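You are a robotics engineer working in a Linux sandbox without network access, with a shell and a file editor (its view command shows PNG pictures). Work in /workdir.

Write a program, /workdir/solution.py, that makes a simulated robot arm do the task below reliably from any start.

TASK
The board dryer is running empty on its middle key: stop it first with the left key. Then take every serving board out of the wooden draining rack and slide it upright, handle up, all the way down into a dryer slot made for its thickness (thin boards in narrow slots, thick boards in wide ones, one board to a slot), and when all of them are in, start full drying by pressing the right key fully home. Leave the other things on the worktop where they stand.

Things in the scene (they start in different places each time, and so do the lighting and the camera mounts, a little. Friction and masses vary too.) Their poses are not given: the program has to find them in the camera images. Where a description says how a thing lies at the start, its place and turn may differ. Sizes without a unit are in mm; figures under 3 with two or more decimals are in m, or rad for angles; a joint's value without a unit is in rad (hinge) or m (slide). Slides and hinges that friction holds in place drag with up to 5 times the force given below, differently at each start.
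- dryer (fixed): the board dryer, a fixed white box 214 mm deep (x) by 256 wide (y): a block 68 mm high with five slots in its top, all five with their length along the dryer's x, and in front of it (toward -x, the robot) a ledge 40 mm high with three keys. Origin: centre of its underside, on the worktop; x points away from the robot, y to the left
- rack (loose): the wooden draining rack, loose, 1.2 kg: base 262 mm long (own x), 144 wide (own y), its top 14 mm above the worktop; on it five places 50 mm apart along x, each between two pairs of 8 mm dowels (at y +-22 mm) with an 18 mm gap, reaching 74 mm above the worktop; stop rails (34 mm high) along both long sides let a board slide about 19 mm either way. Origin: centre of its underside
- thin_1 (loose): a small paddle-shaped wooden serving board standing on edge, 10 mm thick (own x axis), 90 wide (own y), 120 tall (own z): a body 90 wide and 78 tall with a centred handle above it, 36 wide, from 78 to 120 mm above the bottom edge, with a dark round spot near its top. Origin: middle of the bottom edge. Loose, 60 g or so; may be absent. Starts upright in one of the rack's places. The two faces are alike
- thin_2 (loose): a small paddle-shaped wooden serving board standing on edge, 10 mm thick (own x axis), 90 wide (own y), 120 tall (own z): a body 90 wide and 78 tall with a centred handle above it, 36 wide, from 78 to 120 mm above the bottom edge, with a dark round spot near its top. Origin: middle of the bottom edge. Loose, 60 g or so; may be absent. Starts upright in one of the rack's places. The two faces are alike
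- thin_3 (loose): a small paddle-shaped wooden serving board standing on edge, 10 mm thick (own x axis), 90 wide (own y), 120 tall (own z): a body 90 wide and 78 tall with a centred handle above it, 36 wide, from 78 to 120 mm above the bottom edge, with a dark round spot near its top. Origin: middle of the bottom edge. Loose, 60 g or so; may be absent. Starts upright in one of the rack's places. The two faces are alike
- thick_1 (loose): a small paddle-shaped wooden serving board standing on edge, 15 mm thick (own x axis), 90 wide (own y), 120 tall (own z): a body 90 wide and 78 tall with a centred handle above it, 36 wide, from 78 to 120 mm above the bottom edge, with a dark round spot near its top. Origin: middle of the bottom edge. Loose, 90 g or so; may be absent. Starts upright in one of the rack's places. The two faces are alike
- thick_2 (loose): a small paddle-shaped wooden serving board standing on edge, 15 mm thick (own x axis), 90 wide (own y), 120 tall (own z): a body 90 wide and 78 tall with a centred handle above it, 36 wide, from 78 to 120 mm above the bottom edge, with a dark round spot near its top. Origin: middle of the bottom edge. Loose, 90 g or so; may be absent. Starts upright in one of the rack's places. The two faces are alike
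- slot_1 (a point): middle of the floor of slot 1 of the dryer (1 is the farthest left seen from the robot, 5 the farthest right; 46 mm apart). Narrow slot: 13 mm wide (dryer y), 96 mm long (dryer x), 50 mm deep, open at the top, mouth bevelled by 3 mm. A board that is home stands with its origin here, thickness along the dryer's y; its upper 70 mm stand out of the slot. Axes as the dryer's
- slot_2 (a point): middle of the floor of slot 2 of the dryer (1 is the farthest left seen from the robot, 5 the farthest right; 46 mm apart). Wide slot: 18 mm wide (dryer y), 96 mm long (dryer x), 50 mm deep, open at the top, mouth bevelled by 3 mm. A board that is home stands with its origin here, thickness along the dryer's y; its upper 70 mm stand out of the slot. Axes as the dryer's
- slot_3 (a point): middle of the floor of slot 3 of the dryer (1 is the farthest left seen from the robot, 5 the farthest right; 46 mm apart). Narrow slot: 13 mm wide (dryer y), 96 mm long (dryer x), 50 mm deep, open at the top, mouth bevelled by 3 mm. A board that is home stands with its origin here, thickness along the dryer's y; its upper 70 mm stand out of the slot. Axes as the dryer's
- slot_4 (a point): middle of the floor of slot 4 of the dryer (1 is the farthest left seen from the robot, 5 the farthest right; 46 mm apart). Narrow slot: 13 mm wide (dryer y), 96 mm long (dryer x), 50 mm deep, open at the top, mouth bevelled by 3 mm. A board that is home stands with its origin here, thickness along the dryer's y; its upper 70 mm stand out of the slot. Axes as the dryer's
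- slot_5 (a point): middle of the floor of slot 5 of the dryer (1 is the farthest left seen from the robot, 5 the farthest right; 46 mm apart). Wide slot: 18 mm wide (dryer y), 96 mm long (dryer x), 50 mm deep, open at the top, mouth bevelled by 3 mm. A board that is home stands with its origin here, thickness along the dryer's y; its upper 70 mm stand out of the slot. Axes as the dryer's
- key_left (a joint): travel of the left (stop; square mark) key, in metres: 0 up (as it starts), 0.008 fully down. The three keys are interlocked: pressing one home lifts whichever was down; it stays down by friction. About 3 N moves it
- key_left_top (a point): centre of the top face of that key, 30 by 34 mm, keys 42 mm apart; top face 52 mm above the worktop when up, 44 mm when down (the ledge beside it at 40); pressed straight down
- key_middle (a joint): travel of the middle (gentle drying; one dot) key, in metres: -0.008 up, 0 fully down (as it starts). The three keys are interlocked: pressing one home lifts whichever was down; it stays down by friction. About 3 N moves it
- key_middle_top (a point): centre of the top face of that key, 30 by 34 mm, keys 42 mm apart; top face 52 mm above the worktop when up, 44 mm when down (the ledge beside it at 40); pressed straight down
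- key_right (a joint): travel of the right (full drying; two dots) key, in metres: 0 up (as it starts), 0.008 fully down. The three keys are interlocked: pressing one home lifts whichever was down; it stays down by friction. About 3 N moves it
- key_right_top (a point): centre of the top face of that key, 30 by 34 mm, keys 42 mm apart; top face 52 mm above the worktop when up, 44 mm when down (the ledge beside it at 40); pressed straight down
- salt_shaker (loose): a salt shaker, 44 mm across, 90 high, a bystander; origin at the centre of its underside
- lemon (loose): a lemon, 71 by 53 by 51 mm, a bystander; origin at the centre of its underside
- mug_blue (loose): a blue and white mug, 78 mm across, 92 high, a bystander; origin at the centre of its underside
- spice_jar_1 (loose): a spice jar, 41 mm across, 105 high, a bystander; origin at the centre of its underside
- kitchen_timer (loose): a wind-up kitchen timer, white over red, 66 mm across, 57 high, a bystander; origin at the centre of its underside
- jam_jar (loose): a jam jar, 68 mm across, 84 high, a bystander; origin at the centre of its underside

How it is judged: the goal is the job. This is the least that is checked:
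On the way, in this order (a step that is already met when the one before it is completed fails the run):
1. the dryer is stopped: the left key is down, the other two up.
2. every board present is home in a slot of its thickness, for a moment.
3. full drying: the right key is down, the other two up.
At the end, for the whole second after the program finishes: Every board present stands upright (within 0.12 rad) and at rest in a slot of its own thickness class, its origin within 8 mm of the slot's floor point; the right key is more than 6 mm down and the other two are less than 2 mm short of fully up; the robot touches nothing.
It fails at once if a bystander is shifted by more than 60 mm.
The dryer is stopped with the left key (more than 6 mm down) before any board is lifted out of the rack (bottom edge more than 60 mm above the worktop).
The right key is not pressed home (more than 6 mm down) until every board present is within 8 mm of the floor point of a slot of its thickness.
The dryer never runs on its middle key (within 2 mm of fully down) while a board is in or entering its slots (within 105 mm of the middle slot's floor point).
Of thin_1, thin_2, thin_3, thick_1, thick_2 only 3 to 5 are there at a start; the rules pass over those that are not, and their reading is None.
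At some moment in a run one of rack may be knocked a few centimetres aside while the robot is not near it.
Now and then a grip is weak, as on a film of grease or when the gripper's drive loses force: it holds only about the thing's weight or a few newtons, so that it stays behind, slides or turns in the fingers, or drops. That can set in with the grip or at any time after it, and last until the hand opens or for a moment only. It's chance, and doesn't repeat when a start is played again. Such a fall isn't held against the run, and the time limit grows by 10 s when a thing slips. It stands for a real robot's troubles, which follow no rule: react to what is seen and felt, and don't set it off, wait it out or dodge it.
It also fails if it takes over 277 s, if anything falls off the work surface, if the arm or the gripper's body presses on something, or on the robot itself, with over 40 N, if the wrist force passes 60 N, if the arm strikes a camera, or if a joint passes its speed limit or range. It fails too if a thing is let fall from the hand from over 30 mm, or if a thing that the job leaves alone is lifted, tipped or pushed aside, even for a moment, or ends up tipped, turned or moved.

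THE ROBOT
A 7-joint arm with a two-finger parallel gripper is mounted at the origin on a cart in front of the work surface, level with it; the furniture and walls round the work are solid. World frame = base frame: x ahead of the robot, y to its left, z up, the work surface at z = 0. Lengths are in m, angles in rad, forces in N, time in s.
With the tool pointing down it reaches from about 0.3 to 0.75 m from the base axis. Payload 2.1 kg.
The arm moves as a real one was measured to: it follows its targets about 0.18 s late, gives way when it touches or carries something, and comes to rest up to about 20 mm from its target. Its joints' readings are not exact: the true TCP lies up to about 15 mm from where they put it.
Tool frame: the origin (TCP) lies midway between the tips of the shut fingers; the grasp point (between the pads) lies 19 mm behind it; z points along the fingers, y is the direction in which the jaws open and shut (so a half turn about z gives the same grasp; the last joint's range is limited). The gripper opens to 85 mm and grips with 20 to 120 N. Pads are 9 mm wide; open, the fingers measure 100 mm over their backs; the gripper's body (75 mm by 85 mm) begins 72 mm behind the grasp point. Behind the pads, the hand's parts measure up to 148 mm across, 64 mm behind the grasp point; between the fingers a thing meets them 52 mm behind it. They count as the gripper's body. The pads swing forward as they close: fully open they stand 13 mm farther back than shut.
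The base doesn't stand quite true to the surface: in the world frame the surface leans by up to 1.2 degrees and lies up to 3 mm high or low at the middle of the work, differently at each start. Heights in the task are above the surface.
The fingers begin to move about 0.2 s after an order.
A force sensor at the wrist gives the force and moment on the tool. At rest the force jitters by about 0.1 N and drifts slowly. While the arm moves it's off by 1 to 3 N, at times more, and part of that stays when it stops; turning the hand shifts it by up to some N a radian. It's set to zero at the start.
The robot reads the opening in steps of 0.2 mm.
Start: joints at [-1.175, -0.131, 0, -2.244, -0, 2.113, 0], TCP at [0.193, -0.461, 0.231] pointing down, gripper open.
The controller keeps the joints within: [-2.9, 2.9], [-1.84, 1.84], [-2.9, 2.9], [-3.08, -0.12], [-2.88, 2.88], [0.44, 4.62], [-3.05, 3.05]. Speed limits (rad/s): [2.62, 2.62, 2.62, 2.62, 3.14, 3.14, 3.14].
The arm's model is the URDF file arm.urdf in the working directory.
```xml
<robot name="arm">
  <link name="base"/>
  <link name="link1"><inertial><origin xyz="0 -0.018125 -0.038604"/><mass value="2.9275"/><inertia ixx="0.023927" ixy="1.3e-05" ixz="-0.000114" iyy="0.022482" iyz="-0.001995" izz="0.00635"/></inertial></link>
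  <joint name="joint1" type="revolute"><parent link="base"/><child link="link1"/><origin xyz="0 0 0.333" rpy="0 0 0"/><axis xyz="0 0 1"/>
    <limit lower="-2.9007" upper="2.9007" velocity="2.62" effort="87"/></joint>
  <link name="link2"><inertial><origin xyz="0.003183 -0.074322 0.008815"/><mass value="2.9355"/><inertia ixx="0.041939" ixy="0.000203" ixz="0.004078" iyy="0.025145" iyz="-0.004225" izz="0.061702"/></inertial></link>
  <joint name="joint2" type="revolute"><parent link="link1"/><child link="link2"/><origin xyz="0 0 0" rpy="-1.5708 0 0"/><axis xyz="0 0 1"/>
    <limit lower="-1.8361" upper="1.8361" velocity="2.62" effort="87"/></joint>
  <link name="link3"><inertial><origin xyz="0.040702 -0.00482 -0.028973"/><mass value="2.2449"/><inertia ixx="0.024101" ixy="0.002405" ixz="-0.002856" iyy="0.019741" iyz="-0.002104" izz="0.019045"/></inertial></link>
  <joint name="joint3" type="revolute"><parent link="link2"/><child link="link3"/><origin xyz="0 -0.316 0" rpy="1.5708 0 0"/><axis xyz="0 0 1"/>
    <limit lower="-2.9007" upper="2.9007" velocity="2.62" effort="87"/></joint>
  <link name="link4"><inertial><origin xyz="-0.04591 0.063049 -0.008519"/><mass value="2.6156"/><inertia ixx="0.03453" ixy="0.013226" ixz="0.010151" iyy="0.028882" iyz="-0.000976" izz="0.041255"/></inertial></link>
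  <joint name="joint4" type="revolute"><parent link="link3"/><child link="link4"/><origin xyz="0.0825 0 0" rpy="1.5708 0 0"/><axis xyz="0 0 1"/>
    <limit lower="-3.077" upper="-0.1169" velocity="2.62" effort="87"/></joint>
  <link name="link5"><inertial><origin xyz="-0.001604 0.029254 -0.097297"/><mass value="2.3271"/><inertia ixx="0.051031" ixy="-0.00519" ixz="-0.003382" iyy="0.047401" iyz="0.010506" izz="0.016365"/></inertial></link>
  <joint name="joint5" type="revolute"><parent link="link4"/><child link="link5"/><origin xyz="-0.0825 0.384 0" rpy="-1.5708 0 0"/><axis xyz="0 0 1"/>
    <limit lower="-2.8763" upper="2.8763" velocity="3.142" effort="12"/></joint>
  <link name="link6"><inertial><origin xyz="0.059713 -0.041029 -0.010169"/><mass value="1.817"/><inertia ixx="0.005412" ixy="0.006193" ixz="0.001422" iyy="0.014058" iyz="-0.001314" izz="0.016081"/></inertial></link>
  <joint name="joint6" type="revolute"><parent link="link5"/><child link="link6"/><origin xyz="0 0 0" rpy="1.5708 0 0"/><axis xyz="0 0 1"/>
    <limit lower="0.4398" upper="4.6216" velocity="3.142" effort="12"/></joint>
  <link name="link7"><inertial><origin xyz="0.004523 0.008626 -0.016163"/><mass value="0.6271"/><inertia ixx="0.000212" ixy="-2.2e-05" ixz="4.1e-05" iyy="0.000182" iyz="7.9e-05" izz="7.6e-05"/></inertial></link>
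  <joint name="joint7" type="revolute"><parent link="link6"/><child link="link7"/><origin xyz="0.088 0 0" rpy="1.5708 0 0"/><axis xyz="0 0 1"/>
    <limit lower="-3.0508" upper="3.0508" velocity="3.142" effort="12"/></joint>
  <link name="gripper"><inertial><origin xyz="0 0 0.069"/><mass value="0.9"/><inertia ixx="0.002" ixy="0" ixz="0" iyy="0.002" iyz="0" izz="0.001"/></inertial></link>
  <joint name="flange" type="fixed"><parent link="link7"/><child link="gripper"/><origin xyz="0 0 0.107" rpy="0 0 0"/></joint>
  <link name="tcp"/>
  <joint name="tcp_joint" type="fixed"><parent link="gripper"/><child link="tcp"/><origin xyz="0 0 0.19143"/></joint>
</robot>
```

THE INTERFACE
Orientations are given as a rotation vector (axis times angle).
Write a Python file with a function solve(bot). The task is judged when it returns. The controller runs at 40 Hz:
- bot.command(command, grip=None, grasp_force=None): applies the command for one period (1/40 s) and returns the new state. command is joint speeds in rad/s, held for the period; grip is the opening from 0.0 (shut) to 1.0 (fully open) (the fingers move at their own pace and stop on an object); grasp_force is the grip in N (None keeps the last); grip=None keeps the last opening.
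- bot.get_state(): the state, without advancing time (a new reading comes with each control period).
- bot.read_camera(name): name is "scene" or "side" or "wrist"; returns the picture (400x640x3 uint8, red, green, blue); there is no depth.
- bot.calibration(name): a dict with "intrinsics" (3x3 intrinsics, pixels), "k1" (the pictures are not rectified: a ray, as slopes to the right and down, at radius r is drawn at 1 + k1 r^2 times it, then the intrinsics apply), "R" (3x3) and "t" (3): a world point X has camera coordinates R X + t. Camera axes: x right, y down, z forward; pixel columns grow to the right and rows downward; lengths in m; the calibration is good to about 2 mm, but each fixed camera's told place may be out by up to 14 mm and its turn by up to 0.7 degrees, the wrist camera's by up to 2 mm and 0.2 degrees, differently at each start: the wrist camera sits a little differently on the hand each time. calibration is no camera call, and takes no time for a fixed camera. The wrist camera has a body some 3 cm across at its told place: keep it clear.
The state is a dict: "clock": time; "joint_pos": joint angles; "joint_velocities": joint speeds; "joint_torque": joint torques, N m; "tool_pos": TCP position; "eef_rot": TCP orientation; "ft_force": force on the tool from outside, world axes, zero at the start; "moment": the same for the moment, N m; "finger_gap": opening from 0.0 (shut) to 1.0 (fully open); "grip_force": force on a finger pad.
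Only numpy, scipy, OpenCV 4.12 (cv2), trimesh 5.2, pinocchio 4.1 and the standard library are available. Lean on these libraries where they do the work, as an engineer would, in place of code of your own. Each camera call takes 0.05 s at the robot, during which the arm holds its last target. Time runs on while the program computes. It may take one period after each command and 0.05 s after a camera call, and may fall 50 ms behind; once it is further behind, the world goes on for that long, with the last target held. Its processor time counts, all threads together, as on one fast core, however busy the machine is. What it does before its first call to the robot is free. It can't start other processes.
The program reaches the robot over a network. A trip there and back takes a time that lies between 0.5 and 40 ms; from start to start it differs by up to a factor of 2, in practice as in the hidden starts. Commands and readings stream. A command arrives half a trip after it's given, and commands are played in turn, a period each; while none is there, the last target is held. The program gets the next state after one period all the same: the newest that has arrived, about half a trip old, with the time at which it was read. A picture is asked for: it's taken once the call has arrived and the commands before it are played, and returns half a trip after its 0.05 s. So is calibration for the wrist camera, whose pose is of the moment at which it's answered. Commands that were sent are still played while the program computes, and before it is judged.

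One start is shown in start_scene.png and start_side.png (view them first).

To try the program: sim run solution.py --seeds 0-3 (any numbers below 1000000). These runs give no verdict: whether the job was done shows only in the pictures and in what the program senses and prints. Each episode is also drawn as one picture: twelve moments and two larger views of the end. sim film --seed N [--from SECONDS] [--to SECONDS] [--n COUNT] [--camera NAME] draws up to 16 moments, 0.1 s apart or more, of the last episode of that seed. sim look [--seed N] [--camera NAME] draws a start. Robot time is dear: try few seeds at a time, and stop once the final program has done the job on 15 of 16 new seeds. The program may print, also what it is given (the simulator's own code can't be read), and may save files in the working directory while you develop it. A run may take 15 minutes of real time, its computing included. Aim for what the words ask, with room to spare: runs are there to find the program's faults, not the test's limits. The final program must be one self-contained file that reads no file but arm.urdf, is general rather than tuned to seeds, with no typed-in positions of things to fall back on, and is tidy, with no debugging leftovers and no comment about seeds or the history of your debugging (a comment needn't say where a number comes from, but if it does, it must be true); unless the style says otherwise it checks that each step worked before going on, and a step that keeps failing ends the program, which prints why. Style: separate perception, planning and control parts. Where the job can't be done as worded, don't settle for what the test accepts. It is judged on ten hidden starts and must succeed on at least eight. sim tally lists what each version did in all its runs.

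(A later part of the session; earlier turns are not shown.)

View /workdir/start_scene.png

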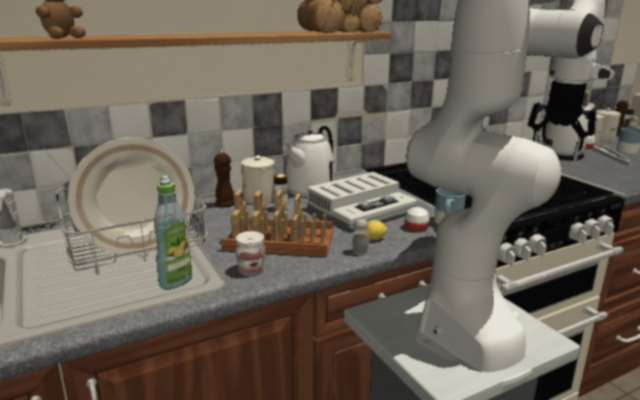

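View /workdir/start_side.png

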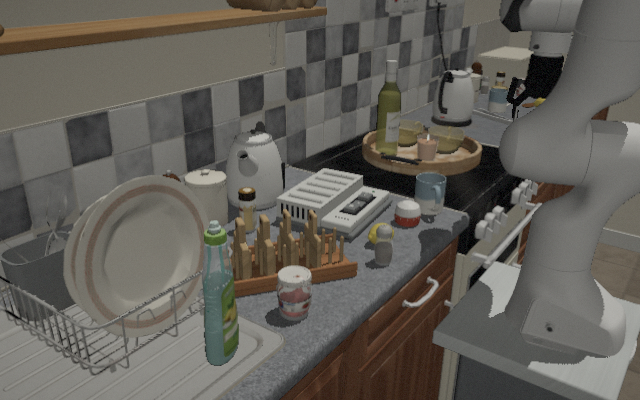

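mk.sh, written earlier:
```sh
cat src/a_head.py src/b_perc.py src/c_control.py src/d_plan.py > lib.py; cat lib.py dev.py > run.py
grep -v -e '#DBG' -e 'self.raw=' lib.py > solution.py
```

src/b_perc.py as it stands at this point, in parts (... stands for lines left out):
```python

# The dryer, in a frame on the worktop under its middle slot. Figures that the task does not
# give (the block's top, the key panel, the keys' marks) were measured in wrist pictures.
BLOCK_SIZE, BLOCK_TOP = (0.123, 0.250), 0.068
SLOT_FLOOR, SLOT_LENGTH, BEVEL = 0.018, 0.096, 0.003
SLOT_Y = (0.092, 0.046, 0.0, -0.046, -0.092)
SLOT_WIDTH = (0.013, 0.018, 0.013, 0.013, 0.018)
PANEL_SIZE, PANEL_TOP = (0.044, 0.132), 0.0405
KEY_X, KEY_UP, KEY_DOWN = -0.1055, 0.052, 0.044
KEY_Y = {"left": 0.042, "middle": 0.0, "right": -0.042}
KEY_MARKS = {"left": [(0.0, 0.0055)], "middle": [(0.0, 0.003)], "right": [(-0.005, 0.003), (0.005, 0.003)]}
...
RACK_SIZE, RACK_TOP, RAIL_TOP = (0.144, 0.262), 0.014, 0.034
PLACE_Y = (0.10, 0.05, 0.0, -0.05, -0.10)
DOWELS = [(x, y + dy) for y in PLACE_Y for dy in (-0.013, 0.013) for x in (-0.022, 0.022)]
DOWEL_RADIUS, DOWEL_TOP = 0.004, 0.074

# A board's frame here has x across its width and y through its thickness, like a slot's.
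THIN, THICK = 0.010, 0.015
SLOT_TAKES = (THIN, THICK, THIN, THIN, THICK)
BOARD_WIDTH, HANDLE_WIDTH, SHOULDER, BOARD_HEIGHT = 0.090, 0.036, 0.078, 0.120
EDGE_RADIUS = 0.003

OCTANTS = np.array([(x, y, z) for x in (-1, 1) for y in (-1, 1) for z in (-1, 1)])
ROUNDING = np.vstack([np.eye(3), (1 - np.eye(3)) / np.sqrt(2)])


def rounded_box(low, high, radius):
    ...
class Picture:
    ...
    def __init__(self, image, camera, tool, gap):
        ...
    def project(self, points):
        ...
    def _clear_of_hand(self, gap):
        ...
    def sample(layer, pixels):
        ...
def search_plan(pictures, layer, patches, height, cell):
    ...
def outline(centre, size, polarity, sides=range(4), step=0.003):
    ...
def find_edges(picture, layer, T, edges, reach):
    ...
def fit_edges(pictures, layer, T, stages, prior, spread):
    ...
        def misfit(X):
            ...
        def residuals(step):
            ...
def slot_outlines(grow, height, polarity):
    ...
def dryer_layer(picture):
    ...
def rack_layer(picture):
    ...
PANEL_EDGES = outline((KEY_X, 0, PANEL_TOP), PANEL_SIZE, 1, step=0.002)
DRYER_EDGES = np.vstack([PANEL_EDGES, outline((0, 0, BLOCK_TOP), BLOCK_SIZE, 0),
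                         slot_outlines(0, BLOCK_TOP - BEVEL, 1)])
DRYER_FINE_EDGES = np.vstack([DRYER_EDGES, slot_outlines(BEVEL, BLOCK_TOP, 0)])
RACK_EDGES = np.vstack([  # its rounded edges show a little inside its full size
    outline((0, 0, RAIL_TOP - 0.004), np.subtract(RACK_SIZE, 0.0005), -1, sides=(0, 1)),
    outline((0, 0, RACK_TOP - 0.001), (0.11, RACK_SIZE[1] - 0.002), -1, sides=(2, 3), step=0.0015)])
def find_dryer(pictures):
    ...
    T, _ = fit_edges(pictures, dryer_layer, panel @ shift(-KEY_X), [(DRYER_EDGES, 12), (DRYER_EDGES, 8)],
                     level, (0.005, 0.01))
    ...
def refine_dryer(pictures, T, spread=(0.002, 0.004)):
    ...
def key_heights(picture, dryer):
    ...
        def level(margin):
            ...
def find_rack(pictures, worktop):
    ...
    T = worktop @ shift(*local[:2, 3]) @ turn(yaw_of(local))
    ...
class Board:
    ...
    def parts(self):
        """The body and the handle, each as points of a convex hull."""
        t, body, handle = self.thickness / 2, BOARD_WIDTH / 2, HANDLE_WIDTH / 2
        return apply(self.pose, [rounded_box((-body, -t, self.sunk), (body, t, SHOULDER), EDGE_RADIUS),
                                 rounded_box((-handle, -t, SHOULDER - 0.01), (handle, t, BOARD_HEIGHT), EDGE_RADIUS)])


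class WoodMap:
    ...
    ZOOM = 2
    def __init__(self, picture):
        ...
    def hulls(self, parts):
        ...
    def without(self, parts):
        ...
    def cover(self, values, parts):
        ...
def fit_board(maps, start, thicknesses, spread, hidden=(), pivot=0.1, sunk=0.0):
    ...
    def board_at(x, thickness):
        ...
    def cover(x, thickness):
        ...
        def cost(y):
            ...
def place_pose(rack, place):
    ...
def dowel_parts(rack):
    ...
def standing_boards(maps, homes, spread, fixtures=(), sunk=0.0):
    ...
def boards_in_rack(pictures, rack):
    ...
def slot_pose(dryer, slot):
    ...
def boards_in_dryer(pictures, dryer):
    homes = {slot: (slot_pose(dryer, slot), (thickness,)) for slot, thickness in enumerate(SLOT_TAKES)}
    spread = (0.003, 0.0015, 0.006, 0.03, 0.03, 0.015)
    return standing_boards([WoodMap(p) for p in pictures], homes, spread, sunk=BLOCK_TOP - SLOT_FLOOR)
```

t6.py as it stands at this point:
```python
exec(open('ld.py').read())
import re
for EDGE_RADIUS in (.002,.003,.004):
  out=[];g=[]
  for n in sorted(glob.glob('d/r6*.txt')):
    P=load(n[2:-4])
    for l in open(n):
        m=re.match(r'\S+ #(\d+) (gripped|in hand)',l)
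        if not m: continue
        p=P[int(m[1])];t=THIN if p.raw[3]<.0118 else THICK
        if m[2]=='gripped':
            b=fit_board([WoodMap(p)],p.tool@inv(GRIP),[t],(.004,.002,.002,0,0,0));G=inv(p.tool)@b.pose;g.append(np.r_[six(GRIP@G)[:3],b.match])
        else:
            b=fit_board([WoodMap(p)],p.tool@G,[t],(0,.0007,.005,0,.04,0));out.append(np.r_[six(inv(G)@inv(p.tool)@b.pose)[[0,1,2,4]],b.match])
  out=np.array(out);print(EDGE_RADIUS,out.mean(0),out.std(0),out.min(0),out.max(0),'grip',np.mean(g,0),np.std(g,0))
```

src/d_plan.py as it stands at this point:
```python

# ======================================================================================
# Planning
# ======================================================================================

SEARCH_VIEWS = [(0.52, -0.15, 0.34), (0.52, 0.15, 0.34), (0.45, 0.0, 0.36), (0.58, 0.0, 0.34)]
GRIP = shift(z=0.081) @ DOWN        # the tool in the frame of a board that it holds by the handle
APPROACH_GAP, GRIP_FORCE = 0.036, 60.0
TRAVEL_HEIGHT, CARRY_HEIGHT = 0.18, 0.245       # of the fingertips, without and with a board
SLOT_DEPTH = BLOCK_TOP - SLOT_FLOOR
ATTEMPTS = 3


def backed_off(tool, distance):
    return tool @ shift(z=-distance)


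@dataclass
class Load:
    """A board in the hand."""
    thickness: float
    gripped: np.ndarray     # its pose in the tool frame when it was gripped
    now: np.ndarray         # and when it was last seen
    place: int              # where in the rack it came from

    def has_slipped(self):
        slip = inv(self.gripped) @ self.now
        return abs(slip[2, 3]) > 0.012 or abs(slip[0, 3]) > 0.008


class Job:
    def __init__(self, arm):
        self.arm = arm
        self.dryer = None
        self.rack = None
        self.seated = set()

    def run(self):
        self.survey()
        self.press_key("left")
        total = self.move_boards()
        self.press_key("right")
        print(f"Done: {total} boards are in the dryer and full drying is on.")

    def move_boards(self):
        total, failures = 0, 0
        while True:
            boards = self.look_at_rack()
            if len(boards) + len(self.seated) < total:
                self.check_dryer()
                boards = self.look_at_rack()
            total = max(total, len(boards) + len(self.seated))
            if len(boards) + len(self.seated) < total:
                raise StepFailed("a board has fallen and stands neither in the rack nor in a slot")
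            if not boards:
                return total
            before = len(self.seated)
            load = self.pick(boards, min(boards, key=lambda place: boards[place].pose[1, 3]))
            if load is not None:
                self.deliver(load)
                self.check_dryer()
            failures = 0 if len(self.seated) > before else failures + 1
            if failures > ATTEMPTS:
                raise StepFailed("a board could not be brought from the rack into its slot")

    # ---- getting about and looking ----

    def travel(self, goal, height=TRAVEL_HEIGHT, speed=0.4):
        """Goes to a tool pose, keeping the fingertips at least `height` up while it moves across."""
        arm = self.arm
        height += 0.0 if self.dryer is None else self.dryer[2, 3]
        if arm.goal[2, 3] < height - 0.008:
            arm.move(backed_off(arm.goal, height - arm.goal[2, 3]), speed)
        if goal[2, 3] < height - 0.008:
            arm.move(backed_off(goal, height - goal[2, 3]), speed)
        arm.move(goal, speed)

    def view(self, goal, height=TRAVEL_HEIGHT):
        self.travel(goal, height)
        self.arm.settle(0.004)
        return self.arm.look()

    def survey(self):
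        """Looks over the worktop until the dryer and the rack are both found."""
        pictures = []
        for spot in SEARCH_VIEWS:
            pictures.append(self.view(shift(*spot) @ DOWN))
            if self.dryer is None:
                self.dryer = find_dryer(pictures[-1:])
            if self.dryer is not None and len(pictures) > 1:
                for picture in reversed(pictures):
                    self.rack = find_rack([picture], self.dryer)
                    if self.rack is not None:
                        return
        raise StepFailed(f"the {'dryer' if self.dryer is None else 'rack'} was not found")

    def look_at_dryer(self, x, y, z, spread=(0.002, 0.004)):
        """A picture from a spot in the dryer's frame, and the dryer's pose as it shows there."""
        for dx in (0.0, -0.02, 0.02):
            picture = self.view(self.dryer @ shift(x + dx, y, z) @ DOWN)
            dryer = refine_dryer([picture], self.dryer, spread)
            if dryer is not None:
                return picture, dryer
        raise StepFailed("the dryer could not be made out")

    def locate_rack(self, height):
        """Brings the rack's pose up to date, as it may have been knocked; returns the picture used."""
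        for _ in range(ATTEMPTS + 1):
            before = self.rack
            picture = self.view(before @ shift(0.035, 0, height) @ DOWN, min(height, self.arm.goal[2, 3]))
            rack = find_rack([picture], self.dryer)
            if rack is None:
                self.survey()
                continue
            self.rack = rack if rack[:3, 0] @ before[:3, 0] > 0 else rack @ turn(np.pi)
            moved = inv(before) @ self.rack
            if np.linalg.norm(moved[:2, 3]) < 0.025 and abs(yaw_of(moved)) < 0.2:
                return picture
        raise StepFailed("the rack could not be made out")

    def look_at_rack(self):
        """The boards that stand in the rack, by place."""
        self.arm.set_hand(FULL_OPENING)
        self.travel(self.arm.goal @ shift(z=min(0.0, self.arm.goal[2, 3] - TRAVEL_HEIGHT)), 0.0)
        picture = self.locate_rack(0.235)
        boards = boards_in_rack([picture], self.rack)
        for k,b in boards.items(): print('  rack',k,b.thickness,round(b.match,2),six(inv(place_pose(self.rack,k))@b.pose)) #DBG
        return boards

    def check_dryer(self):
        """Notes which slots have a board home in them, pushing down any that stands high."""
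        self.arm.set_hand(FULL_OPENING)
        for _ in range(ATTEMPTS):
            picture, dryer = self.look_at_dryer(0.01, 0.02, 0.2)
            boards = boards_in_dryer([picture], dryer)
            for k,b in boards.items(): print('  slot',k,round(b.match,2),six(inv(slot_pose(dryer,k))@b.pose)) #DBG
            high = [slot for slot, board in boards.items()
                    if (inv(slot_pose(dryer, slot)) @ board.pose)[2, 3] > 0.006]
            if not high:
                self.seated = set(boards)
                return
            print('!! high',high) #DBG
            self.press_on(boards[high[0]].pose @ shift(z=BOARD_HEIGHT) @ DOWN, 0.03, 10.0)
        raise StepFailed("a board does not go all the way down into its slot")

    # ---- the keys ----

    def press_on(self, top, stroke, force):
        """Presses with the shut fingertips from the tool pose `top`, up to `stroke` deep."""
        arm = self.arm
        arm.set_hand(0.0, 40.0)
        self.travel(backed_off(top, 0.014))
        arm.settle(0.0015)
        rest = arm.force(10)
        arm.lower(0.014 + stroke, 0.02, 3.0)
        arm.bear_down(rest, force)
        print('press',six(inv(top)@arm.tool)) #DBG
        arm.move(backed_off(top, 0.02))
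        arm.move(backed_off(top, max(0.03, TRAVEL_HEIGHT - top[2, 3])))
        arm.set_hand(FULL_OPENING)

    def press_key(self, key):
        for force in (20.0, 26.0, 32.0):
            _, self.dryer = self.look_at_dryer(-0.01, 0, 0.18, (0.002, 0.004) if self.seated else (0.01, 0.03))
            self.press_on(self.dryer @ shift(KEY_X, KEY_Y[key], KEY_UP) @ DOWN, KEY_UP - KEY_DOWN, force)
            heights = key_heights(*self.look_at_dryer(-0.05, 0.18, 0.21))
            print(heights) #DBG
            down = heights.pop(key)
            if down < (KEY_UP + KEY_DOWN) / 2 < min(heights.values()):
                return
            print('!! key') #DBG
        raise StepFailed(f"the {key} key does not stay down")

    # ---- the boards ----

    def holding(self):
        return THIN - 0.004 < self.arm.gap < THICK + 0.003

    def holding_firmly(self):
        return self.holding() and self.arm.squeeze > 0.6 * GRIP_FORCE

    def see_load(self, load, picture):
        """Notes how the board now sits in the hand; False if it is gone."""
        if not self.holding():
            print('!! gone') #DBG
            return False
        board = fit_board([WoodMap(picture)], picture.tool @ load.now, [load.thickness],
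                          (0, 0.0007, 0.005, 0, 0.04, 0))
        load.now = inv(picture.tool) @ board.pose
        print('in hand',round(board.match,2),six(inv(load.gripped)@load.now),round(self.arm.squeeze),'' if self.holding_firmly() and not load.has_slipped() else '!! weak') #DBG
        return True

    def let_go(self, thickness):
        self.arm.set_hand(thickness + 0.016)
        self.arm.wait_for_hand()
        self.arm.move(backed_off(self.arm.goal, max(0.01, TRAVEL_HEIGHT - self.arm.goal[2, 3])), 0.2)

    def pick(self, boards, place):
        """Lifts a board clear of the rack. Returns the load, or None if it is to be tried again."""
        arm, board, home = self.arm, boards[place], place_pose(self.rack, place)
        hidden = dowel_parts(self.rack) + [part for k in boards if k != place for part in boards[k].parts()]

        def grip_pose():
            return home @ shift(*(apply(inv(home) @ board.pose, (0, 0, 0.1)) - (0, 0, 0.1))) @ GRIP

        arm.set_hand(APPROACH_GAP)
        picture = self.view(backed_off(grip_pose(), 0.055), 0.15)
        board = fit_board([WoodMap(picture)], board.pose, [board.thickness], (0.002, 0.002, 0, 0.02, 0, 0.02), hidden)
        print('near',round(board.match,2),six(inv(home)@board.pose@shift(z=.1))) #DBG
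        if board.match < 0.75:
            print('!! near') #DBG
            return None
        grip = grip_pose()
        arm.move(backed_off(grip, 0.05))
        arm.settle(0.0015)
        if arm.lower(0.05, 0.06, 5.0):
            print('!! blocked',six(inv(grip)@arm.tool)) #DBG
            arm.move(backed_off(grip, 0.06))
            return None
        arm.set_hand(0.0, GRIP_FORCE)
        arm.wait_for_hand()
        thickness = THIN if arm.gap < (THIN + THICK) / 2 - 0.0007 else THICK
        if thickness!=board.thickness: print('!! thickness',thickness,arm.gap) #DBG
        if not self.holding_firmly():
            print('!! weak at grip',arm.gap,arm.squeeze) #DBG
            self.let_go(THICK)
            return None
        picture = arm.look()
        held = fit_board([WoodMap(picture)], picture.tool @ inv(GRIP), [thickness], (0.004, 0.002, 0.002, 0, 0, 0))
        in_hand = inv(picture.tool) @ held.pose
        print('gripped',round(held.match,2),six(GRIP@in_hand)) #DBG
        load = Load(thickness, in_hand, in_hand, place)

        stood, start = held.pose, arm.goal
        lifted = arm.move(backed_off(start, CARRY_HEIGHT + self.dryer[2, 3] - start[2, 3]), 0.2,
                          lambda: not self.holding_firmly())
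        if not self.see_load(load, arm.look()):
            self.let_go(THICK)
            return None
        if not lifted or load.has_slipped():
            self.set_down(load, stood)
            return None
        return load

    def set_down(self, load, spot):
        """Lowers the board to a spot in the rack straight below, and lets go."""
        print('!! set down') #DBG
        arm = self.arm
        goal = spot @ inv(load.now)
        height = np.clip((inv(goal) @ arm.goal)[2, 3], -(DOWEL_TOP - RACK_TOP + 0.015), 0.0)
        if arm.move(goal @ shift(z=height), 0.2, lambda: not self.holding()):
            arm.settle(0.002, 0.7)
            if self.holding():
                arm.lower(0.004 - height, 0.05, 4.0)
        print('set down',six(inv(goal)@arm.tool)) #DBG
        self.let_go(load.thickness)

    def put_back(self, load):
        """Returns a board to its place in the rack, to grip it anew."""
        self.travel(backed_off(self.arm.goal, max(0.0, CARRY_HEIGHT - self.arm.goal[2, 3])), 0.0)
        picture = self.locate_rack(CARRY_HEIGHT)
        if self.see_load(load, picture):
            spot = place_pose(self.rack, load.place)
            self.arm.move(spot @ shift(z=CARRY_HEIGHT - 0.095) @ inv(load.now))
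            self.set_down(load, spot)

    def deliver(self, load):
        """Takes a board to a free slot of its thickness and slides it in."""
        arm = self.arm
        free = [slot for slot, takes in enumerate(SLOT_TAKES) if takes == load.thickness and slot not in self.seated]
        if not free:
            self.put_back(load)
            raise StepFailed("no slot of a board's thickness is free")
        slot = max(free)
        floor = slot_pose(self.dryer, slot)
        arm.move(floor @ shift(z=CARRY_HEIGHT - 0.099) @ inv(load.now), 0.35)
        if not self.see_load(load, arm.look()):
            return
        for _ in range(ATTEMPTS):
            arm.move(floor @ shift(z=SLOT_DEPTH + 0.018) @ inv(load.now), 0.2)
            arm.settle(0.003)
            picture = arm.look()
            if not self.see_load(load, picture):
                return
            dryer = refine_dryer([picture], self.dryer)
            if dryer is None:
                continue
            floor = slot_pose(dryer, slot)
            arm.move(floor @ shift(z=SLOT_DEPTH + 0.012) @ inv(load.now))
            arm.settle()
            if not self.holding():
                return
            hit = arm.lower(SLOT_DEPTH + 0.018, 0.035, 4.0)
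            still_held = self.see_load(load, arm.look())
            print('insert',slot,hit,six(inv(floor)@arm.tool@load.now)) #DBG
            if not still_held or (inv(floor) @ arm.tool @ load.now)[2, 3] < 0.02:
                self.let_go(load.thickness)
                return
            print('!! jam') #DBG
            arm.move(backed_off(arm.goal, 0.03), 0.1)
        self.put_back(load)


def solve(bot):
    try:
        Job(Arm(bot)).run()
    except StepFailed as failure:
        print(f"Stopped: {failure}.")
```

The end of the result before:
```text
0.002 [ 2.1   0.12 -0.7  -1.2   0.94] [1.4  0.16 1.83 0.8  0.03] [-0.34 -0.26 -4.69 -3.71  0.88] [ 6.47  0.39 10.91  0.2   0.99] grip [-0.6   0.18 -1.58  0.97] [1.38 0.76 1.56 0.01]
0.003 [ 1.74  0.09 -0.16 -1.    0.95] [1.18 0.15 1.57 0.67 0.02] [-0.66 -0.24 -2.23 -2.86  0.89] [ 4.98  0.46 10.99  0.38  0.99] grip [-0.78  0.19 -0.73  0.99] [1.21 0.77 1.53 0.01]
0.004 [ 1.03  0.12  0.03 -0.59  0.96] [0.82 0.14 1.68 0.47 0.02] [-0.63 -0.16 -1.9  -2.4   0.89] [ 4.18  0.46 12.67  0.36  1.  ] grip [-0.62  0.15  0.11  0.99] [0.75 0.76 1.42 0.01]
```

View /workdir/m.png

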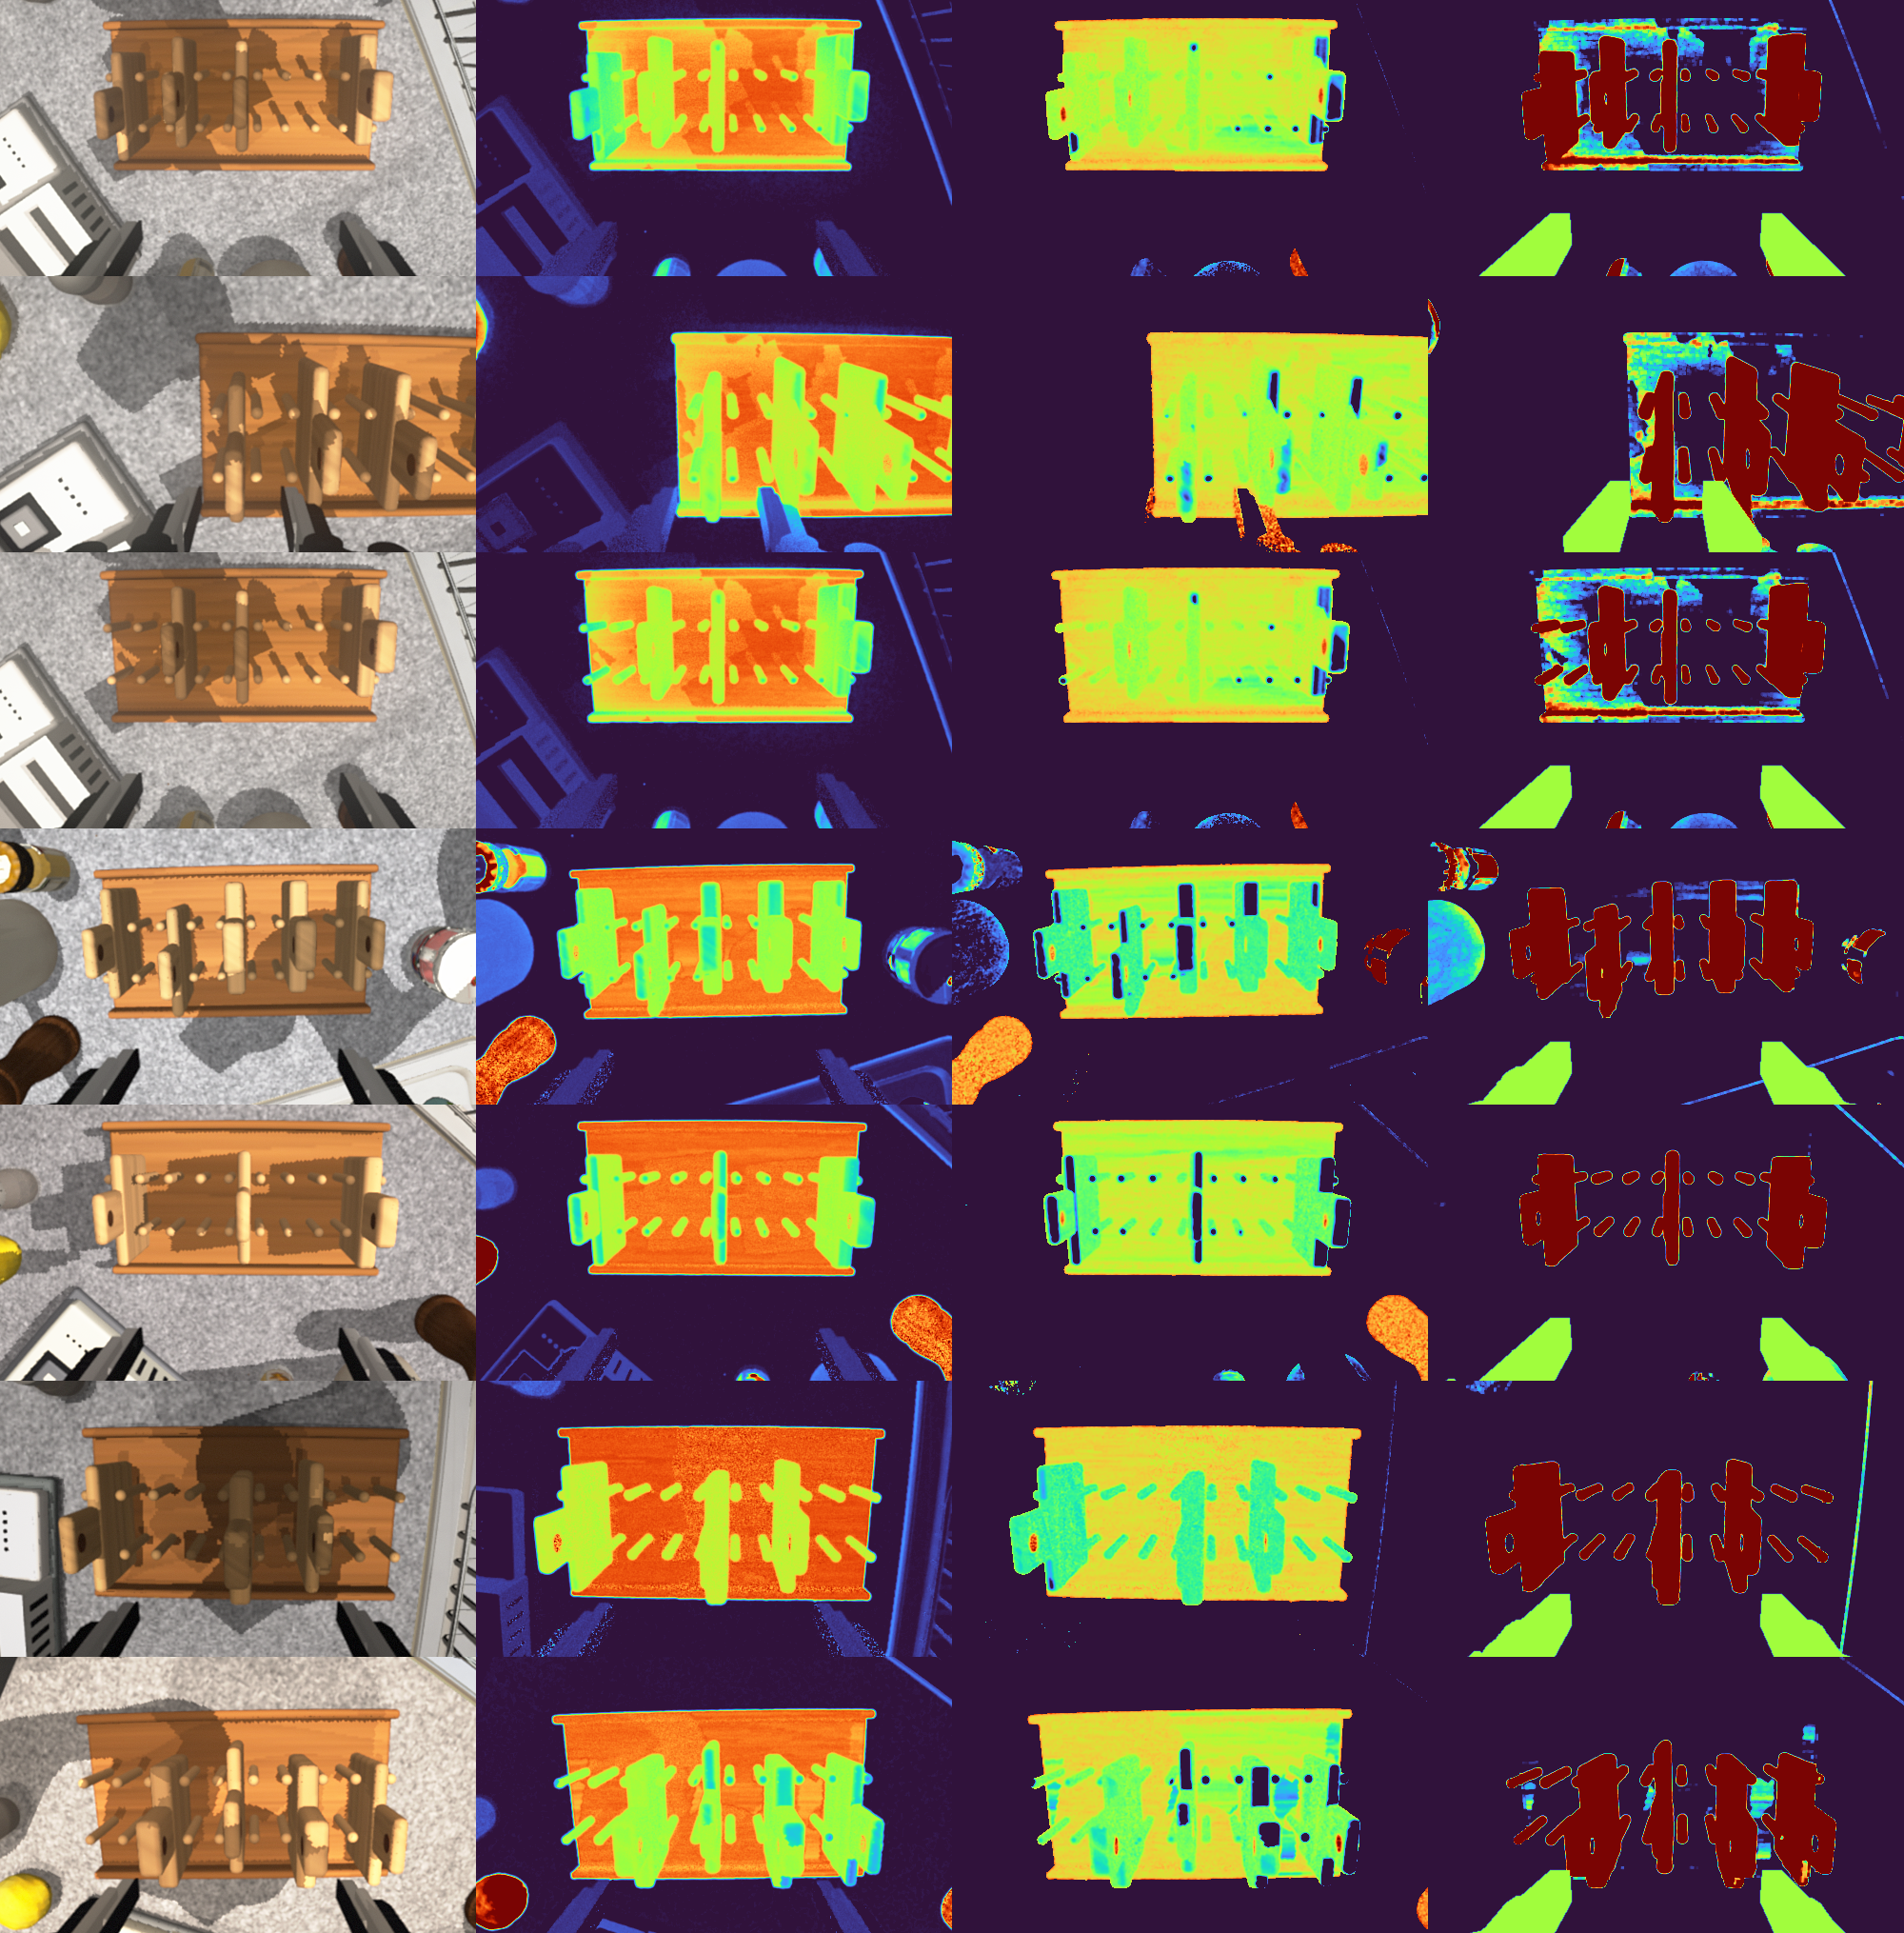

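```bash
cd /workdir; sed -i 's/^EDGE_RADIUS = 0.003/EDGE_RADIUS = 0.004/' src/b_perc.py
python - <<'E'
s=open('src/b_perc.py').read()
s=s.replace("        t, body, handle = self.thickness / 2, BOARD_WIDTH / 2, HANDLE_WIDTH / 2\n","        t, body, handle = self.thickness / 2 - 0.0002, BOARD_WIDTH / 2, HANDLE_WIDTH / 2\n")
open('src/b_perc.py','w').write(s)
s=open('t6.py').read()
s=s.replace("(.002,.003,.004)","(.004,)").replace("b.match])\n  out=","b.match])\n            if abs(out[-1][2])>3.5 or abs(out[-1][3])>1.5: print(n,l,out[-1])\n  out=")
s+='''
for n in sorted(glob.glob('d/r6*.txt')):
    P=load(n[2:-4]);D=find_dryer(P[:1])
    for i in sorted({int(m[1]) for l in open(n) if (m:=re.match(r'\\S+ #(\\d+)   slot',l))}):
        d=refine_dryer([P[i]],D);print(n,i,[(k,round(float(b.match),2),six(inv(slot_pose(d,k))@b.pose)[:3].round(0).tolist()) for k,b in boards_in_dryer([P[i]],d).items()])
'''
open('t6.py','w').write(s)
E
sh mk.sh; python t6.py
```

```text
d/r6154327.txt 29.6 #10 in hand 0.95 [ 6.59  0.16 -3.41 -0.   -3.71  0.  ] 59 
 [ 3.46  0.26 -0.55 -1.98  0.98]
d/r6154327.txt 40.8 #15 in hand 0.91 [ 0.15  0.14 11.11 -0.   -0.09 -0.  ] 58 
 [-0.46  0.24 12.78  0.26  0.96]
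d/r6154327.txt 68.2 #29 in hand 0.92 [ 4.76 -0.02 -3.31  0.   -2.71  0.  ] 59 
 [ 3.79  0.06 -0.62 -2.17  0.97]
0.004 [ 1.18  0.13  0.15 -0.68  0.98] [0.82 0.15 1.67 0.47 0.01] [-0.75 -0.21 -1.76 -2.17  0.93] [ 3.79  0.48 12.78  0.43  1.  ] grip [-1.06  0.17  0.88  0.99] [0.91 0.72 1.23 0.01]
d/r6154327.txt 11 [(3, 0.95, [-4.0, 3.0, 7.0])]
d/r6154327.txt 19 [(2, 0.98, [-4.0, 2.0, 5.0]), (3, 0.94, [-5.0, 3.0, 8.0])]
d/r6154327.txt 30 [(0, 0.93, [-4.0, -2.0, 3.0]), (2, 0.97, [-4.0, 2.0, 4.0]), (3, 0.95, [-4.0, 3.0, 7.0])]
d/r6154327.txt 32 [(0, 0.93, [-4.0, -2.0, 3.0]), (2, 0.98, [-4.0, 2.0, 4.0]), (3, 0.95, [-4.0, 3.0, 7.0])]
d/r6185310.txt 15 [(3, 0.94, [-2.0, 3.0, 5.0])]
d/r6185310.txt 24 [(2, 0.98, [-2.0, 2.0, 5.0]), (3, 0.97, [-2.0, 5.0, -1.0])]
d/r6185310.txt 32 [(2, 0.99, [-2.0, 2.0, 4.0]), (3, 0.97, [-2.0, 4.0, -4.0]), (4, 0.94, [-2.0, 4.0, 5.0])]
d/r6200703.txt 11 [(3, 0.92, [-1.0, 3.0, 6.0])]
d/r6200703.txt 19 [(2, 0.98, [-2.0, 2.0, 6.0]), (3, 0.92, [-1.0, 3.0, 6.0])]
d/r6200703.txt 27 [(2, 0.97, [-2.0, 2.0, 5.0]), (3, 0.92, [-3.0, 3.0, 7.0]), (4, 0.92, [-2.0, 3.0, 7.0])]
d/r6200703.txt 36 [(1, 0.99, [-2.0, -2.0, 5.0]), (2, 0.98, [-2.0, 2.0, 5.0]), (3, 0.92, [-1.0, 3.0, 6.0]), (4, 0.93, [-0.0, 3.0, 6.0])]
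d/r6241960.txt 11 [(3, 0.92, [-4.0, 2.0, 6.0])]
d/r6241960.txt 19 [(3, 0.93, [-2.0, 2.0, 5.0]), (4, 0.92, [-3.0, 3.0, 5.0])]
d/r6241960.txt 27 [(2, 0.97, [-3.0, 1.0, 4.0]), (3, 0.93, [-3.0, 3.0, 4.0]), (4, 0.93, [-3.0, 4.0, 4.0])]
d/r6241960.txt 39 [(1, 0.98, [-3.0, -2.0, 4.0]), (2, 0.98, [-3.0, 1.0, 3.0]), (3, 0.92, [-3.0, 2.0, 6.0]), (4, 0.93, [-3.0, 4.0, 4.0])]
d/r6241960.txt 47 [(0, 0.97, [-2.0, -3.0, -3.0]), (1, 0.98, [-3.0, -2.0, 5.0]), (2, 0.97, [-3.0, 2.0, 3.0]), (3, 0.93, [-3.0, 2.0, 5.0]), (4, 0.92, [-4.0, 4.0, 5.0])]
```

```bash
cd /workdir; python - <<'E'
s=open('src/b_perc.py').read()
def rep(a,b):
    global s
    assert a in s,a
    s=s.replace(a,b)
rep("sunk=BLOCK_TOP - SLOT_FLOOR)","sunk=SLOT_DEPTH - BEVEL - EDGE_RADIUS)")
rep("SLOT_FLOOR, SLOT_LENGTH, BEVEL = 0.018, 0.096, 0.003","SLOT_FLOOR, SLOT_DEPTH, SLOT_LENGTH, BEVEL = 0.018, 0.050, 0.096, 0.003")
rep("(0.003, 0.0015, 0.006, 0.03, 0.03, 0.015)","(0.003, 0.001, 0.003, 0.02, 0.03, 0.01)")
open('src/b_perc.py','w').write(s)
s=open('src/d_plan.py').read()
rep("SLOT_DEPTH = BLOCK_TOP - SLOT_FLOOR\n","")
rep('''    def see_load(self, load, picture):
        """Notes how the board now sits in the hand; False if it is gone."""''','''    def see_load(self, load, picture, pushed=False):
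        """Notes how the board now sits in the hand; False if it is gone.

        Changes as small as the picture's noise are passed over, and so is a slide upwards
        unless the board was `pushed` from below.
        """''')
rep('''        load.now = inv(picture.tool) @ board.pose
''','''        change = inv(picture.tool @ load.now) @ board.pose
        print('change',six(change)) #DBG
        slide, swing = change[2, 3], change[0, 2]
        if slide < -0.004 or abs(swing) > 0.05 and slide < 0.004 or pushed and slide > 0.004:
            print('!! slip',six(change)) #DBG
            load.now = load.now @ change
''')
rep("still_held = self.see_load(load, arm.look())","still_held = self.see_load(load, arm.look(), pushed=True)")
rep("@ load.now)[2, 3] < 0.02:","@ load.now)[2, 3] < SLOT_DEPTH / 2:")
rep("(0.004, 0.002, 0.002, 0, 0, 0))","(0.004, 0.002, 0.0015, 0, 0, 0))")
rep("[2, 3] > 0.006]","[2, 3] > 0.008]")
open('src/d_plan.py','w').write(s)
E
sh mk.sh; python t6.py | tail -18
```

```text
 [ 3.79  0.06 -0.62 -2.17  0.97]
0.004 [ 1.18  0.13  0.15 -0.68  0.98] [0.82 0.15 1.67 0.47 0.01] [-0.75 -0.21 -1.76 -2.17  0.93] [ 3.79  0.48 12.78  0.43  1.  ] grip [-1.06  0.17  0.88  0.99] [0.91 0.72 1.23 0.01]
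d/r6154327.txt 11 [(3, 0.98, [-3.0, 1.0, 4.0])]
d/r6154327.txt 19 [(2, 0.99, [-3.0, 2.0, 3.0]), (3, 0.98, [-4.0, 1.0, 3.0])]
d/r6154327.txt 30 [(0, 0.95, [-3.0, -0.0, -1.0]), (2, 0.99, [-3.0, 1.0, 1.0]), (3, 0.97, [-4.0, 1.0, 4.0])]
d/r6154327.txt 32 [(0, 0.95, [-3.0, -0.0, 0.0]), (2, 0.99, [-3.0, 1.0, 2.0]), (3, 0.97, [-4.0, 1.0, 4.0])]
d/r6185310.txt 15 [(3, 0.96, [-1.0, 2.0, 2.0])]
d/r6185310.txt 24 [(2, 0.99, [-1.0, 2.0, 0.0]), (3, 0.97, [-1.0, 2.0, -1.0])]
d/r6185310.txt 32 [(2, 0.99, [-1.0, 2.0, 2.0]), (3, 0.97, [-1.0, 2.0, -1.0]), (4, 0.97, [0.0, 1.0, 1.0])]
d/r6200703.txt 11 [(3, 0.95, [-0.0, 1.0, 3.0])]
d/r6200703.txt 19 [(2, 0.99, [-2.0, 2.0, 2.0]), (3, 0.95, [-1.0, 1.0, 3.0])]
d/r6200703.txt 27 [(2, 0.98, [-1.0, 1.0, 3.0]), (3, 0.94, [0.0, 1.0, 3.0]), (4, 0.95, [0.0, 1.0, 2.0])]
d/r6200703.txt 36 [(1, 0.99, [-1.0, -1.0, 4.0]), (2, 0.98, [-1.0, 2.0, 3.0]), (3, 0.94, [-0.0, 1.0, 3.0]), (4, 0.95, [1.0, 1.0, 2.0])]
d/r6241960.txt 11 [(3, 0.96, [-2.0, 1.0, -1.0])]
d/r6241960.txt 19 [(3, 0.95, [-2.0, 1.0, 1.0]), (4, 0.95, [-1.0, 1.0, 0.0])]
d/r6241960.txt 27 [(2, 0.98, [-2.0, 1.0, 2.0]), (3, 0.95, [-2.0, 1.0, 1.0]), (4, 0.95, [-1.0, 1.0, 1.0])]
d/r6241960.txt 39 [(1, 0.99, [-3.0, -1.0, 3.0]), (2, 0.97, [-3.0, 1.0, 2.0]), (3, 0.96, [-2.0, 1.0, -1.0]), (4, 0.94, [-1.0, 1.0, 0.0])]
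d/r6241960.txt 47 [(0, 0.96, [-2.0, -1.0, -1.0]), (1, 0.99, [-3.0, -1.0, 3.0]), (2, 0.97, [-3.0, 1.0, 1.0]), (3, 0.96, [-2.0, 1.0, -1.0]), (4, 0.96, [-1.0, 1.0, -1.0])]
```

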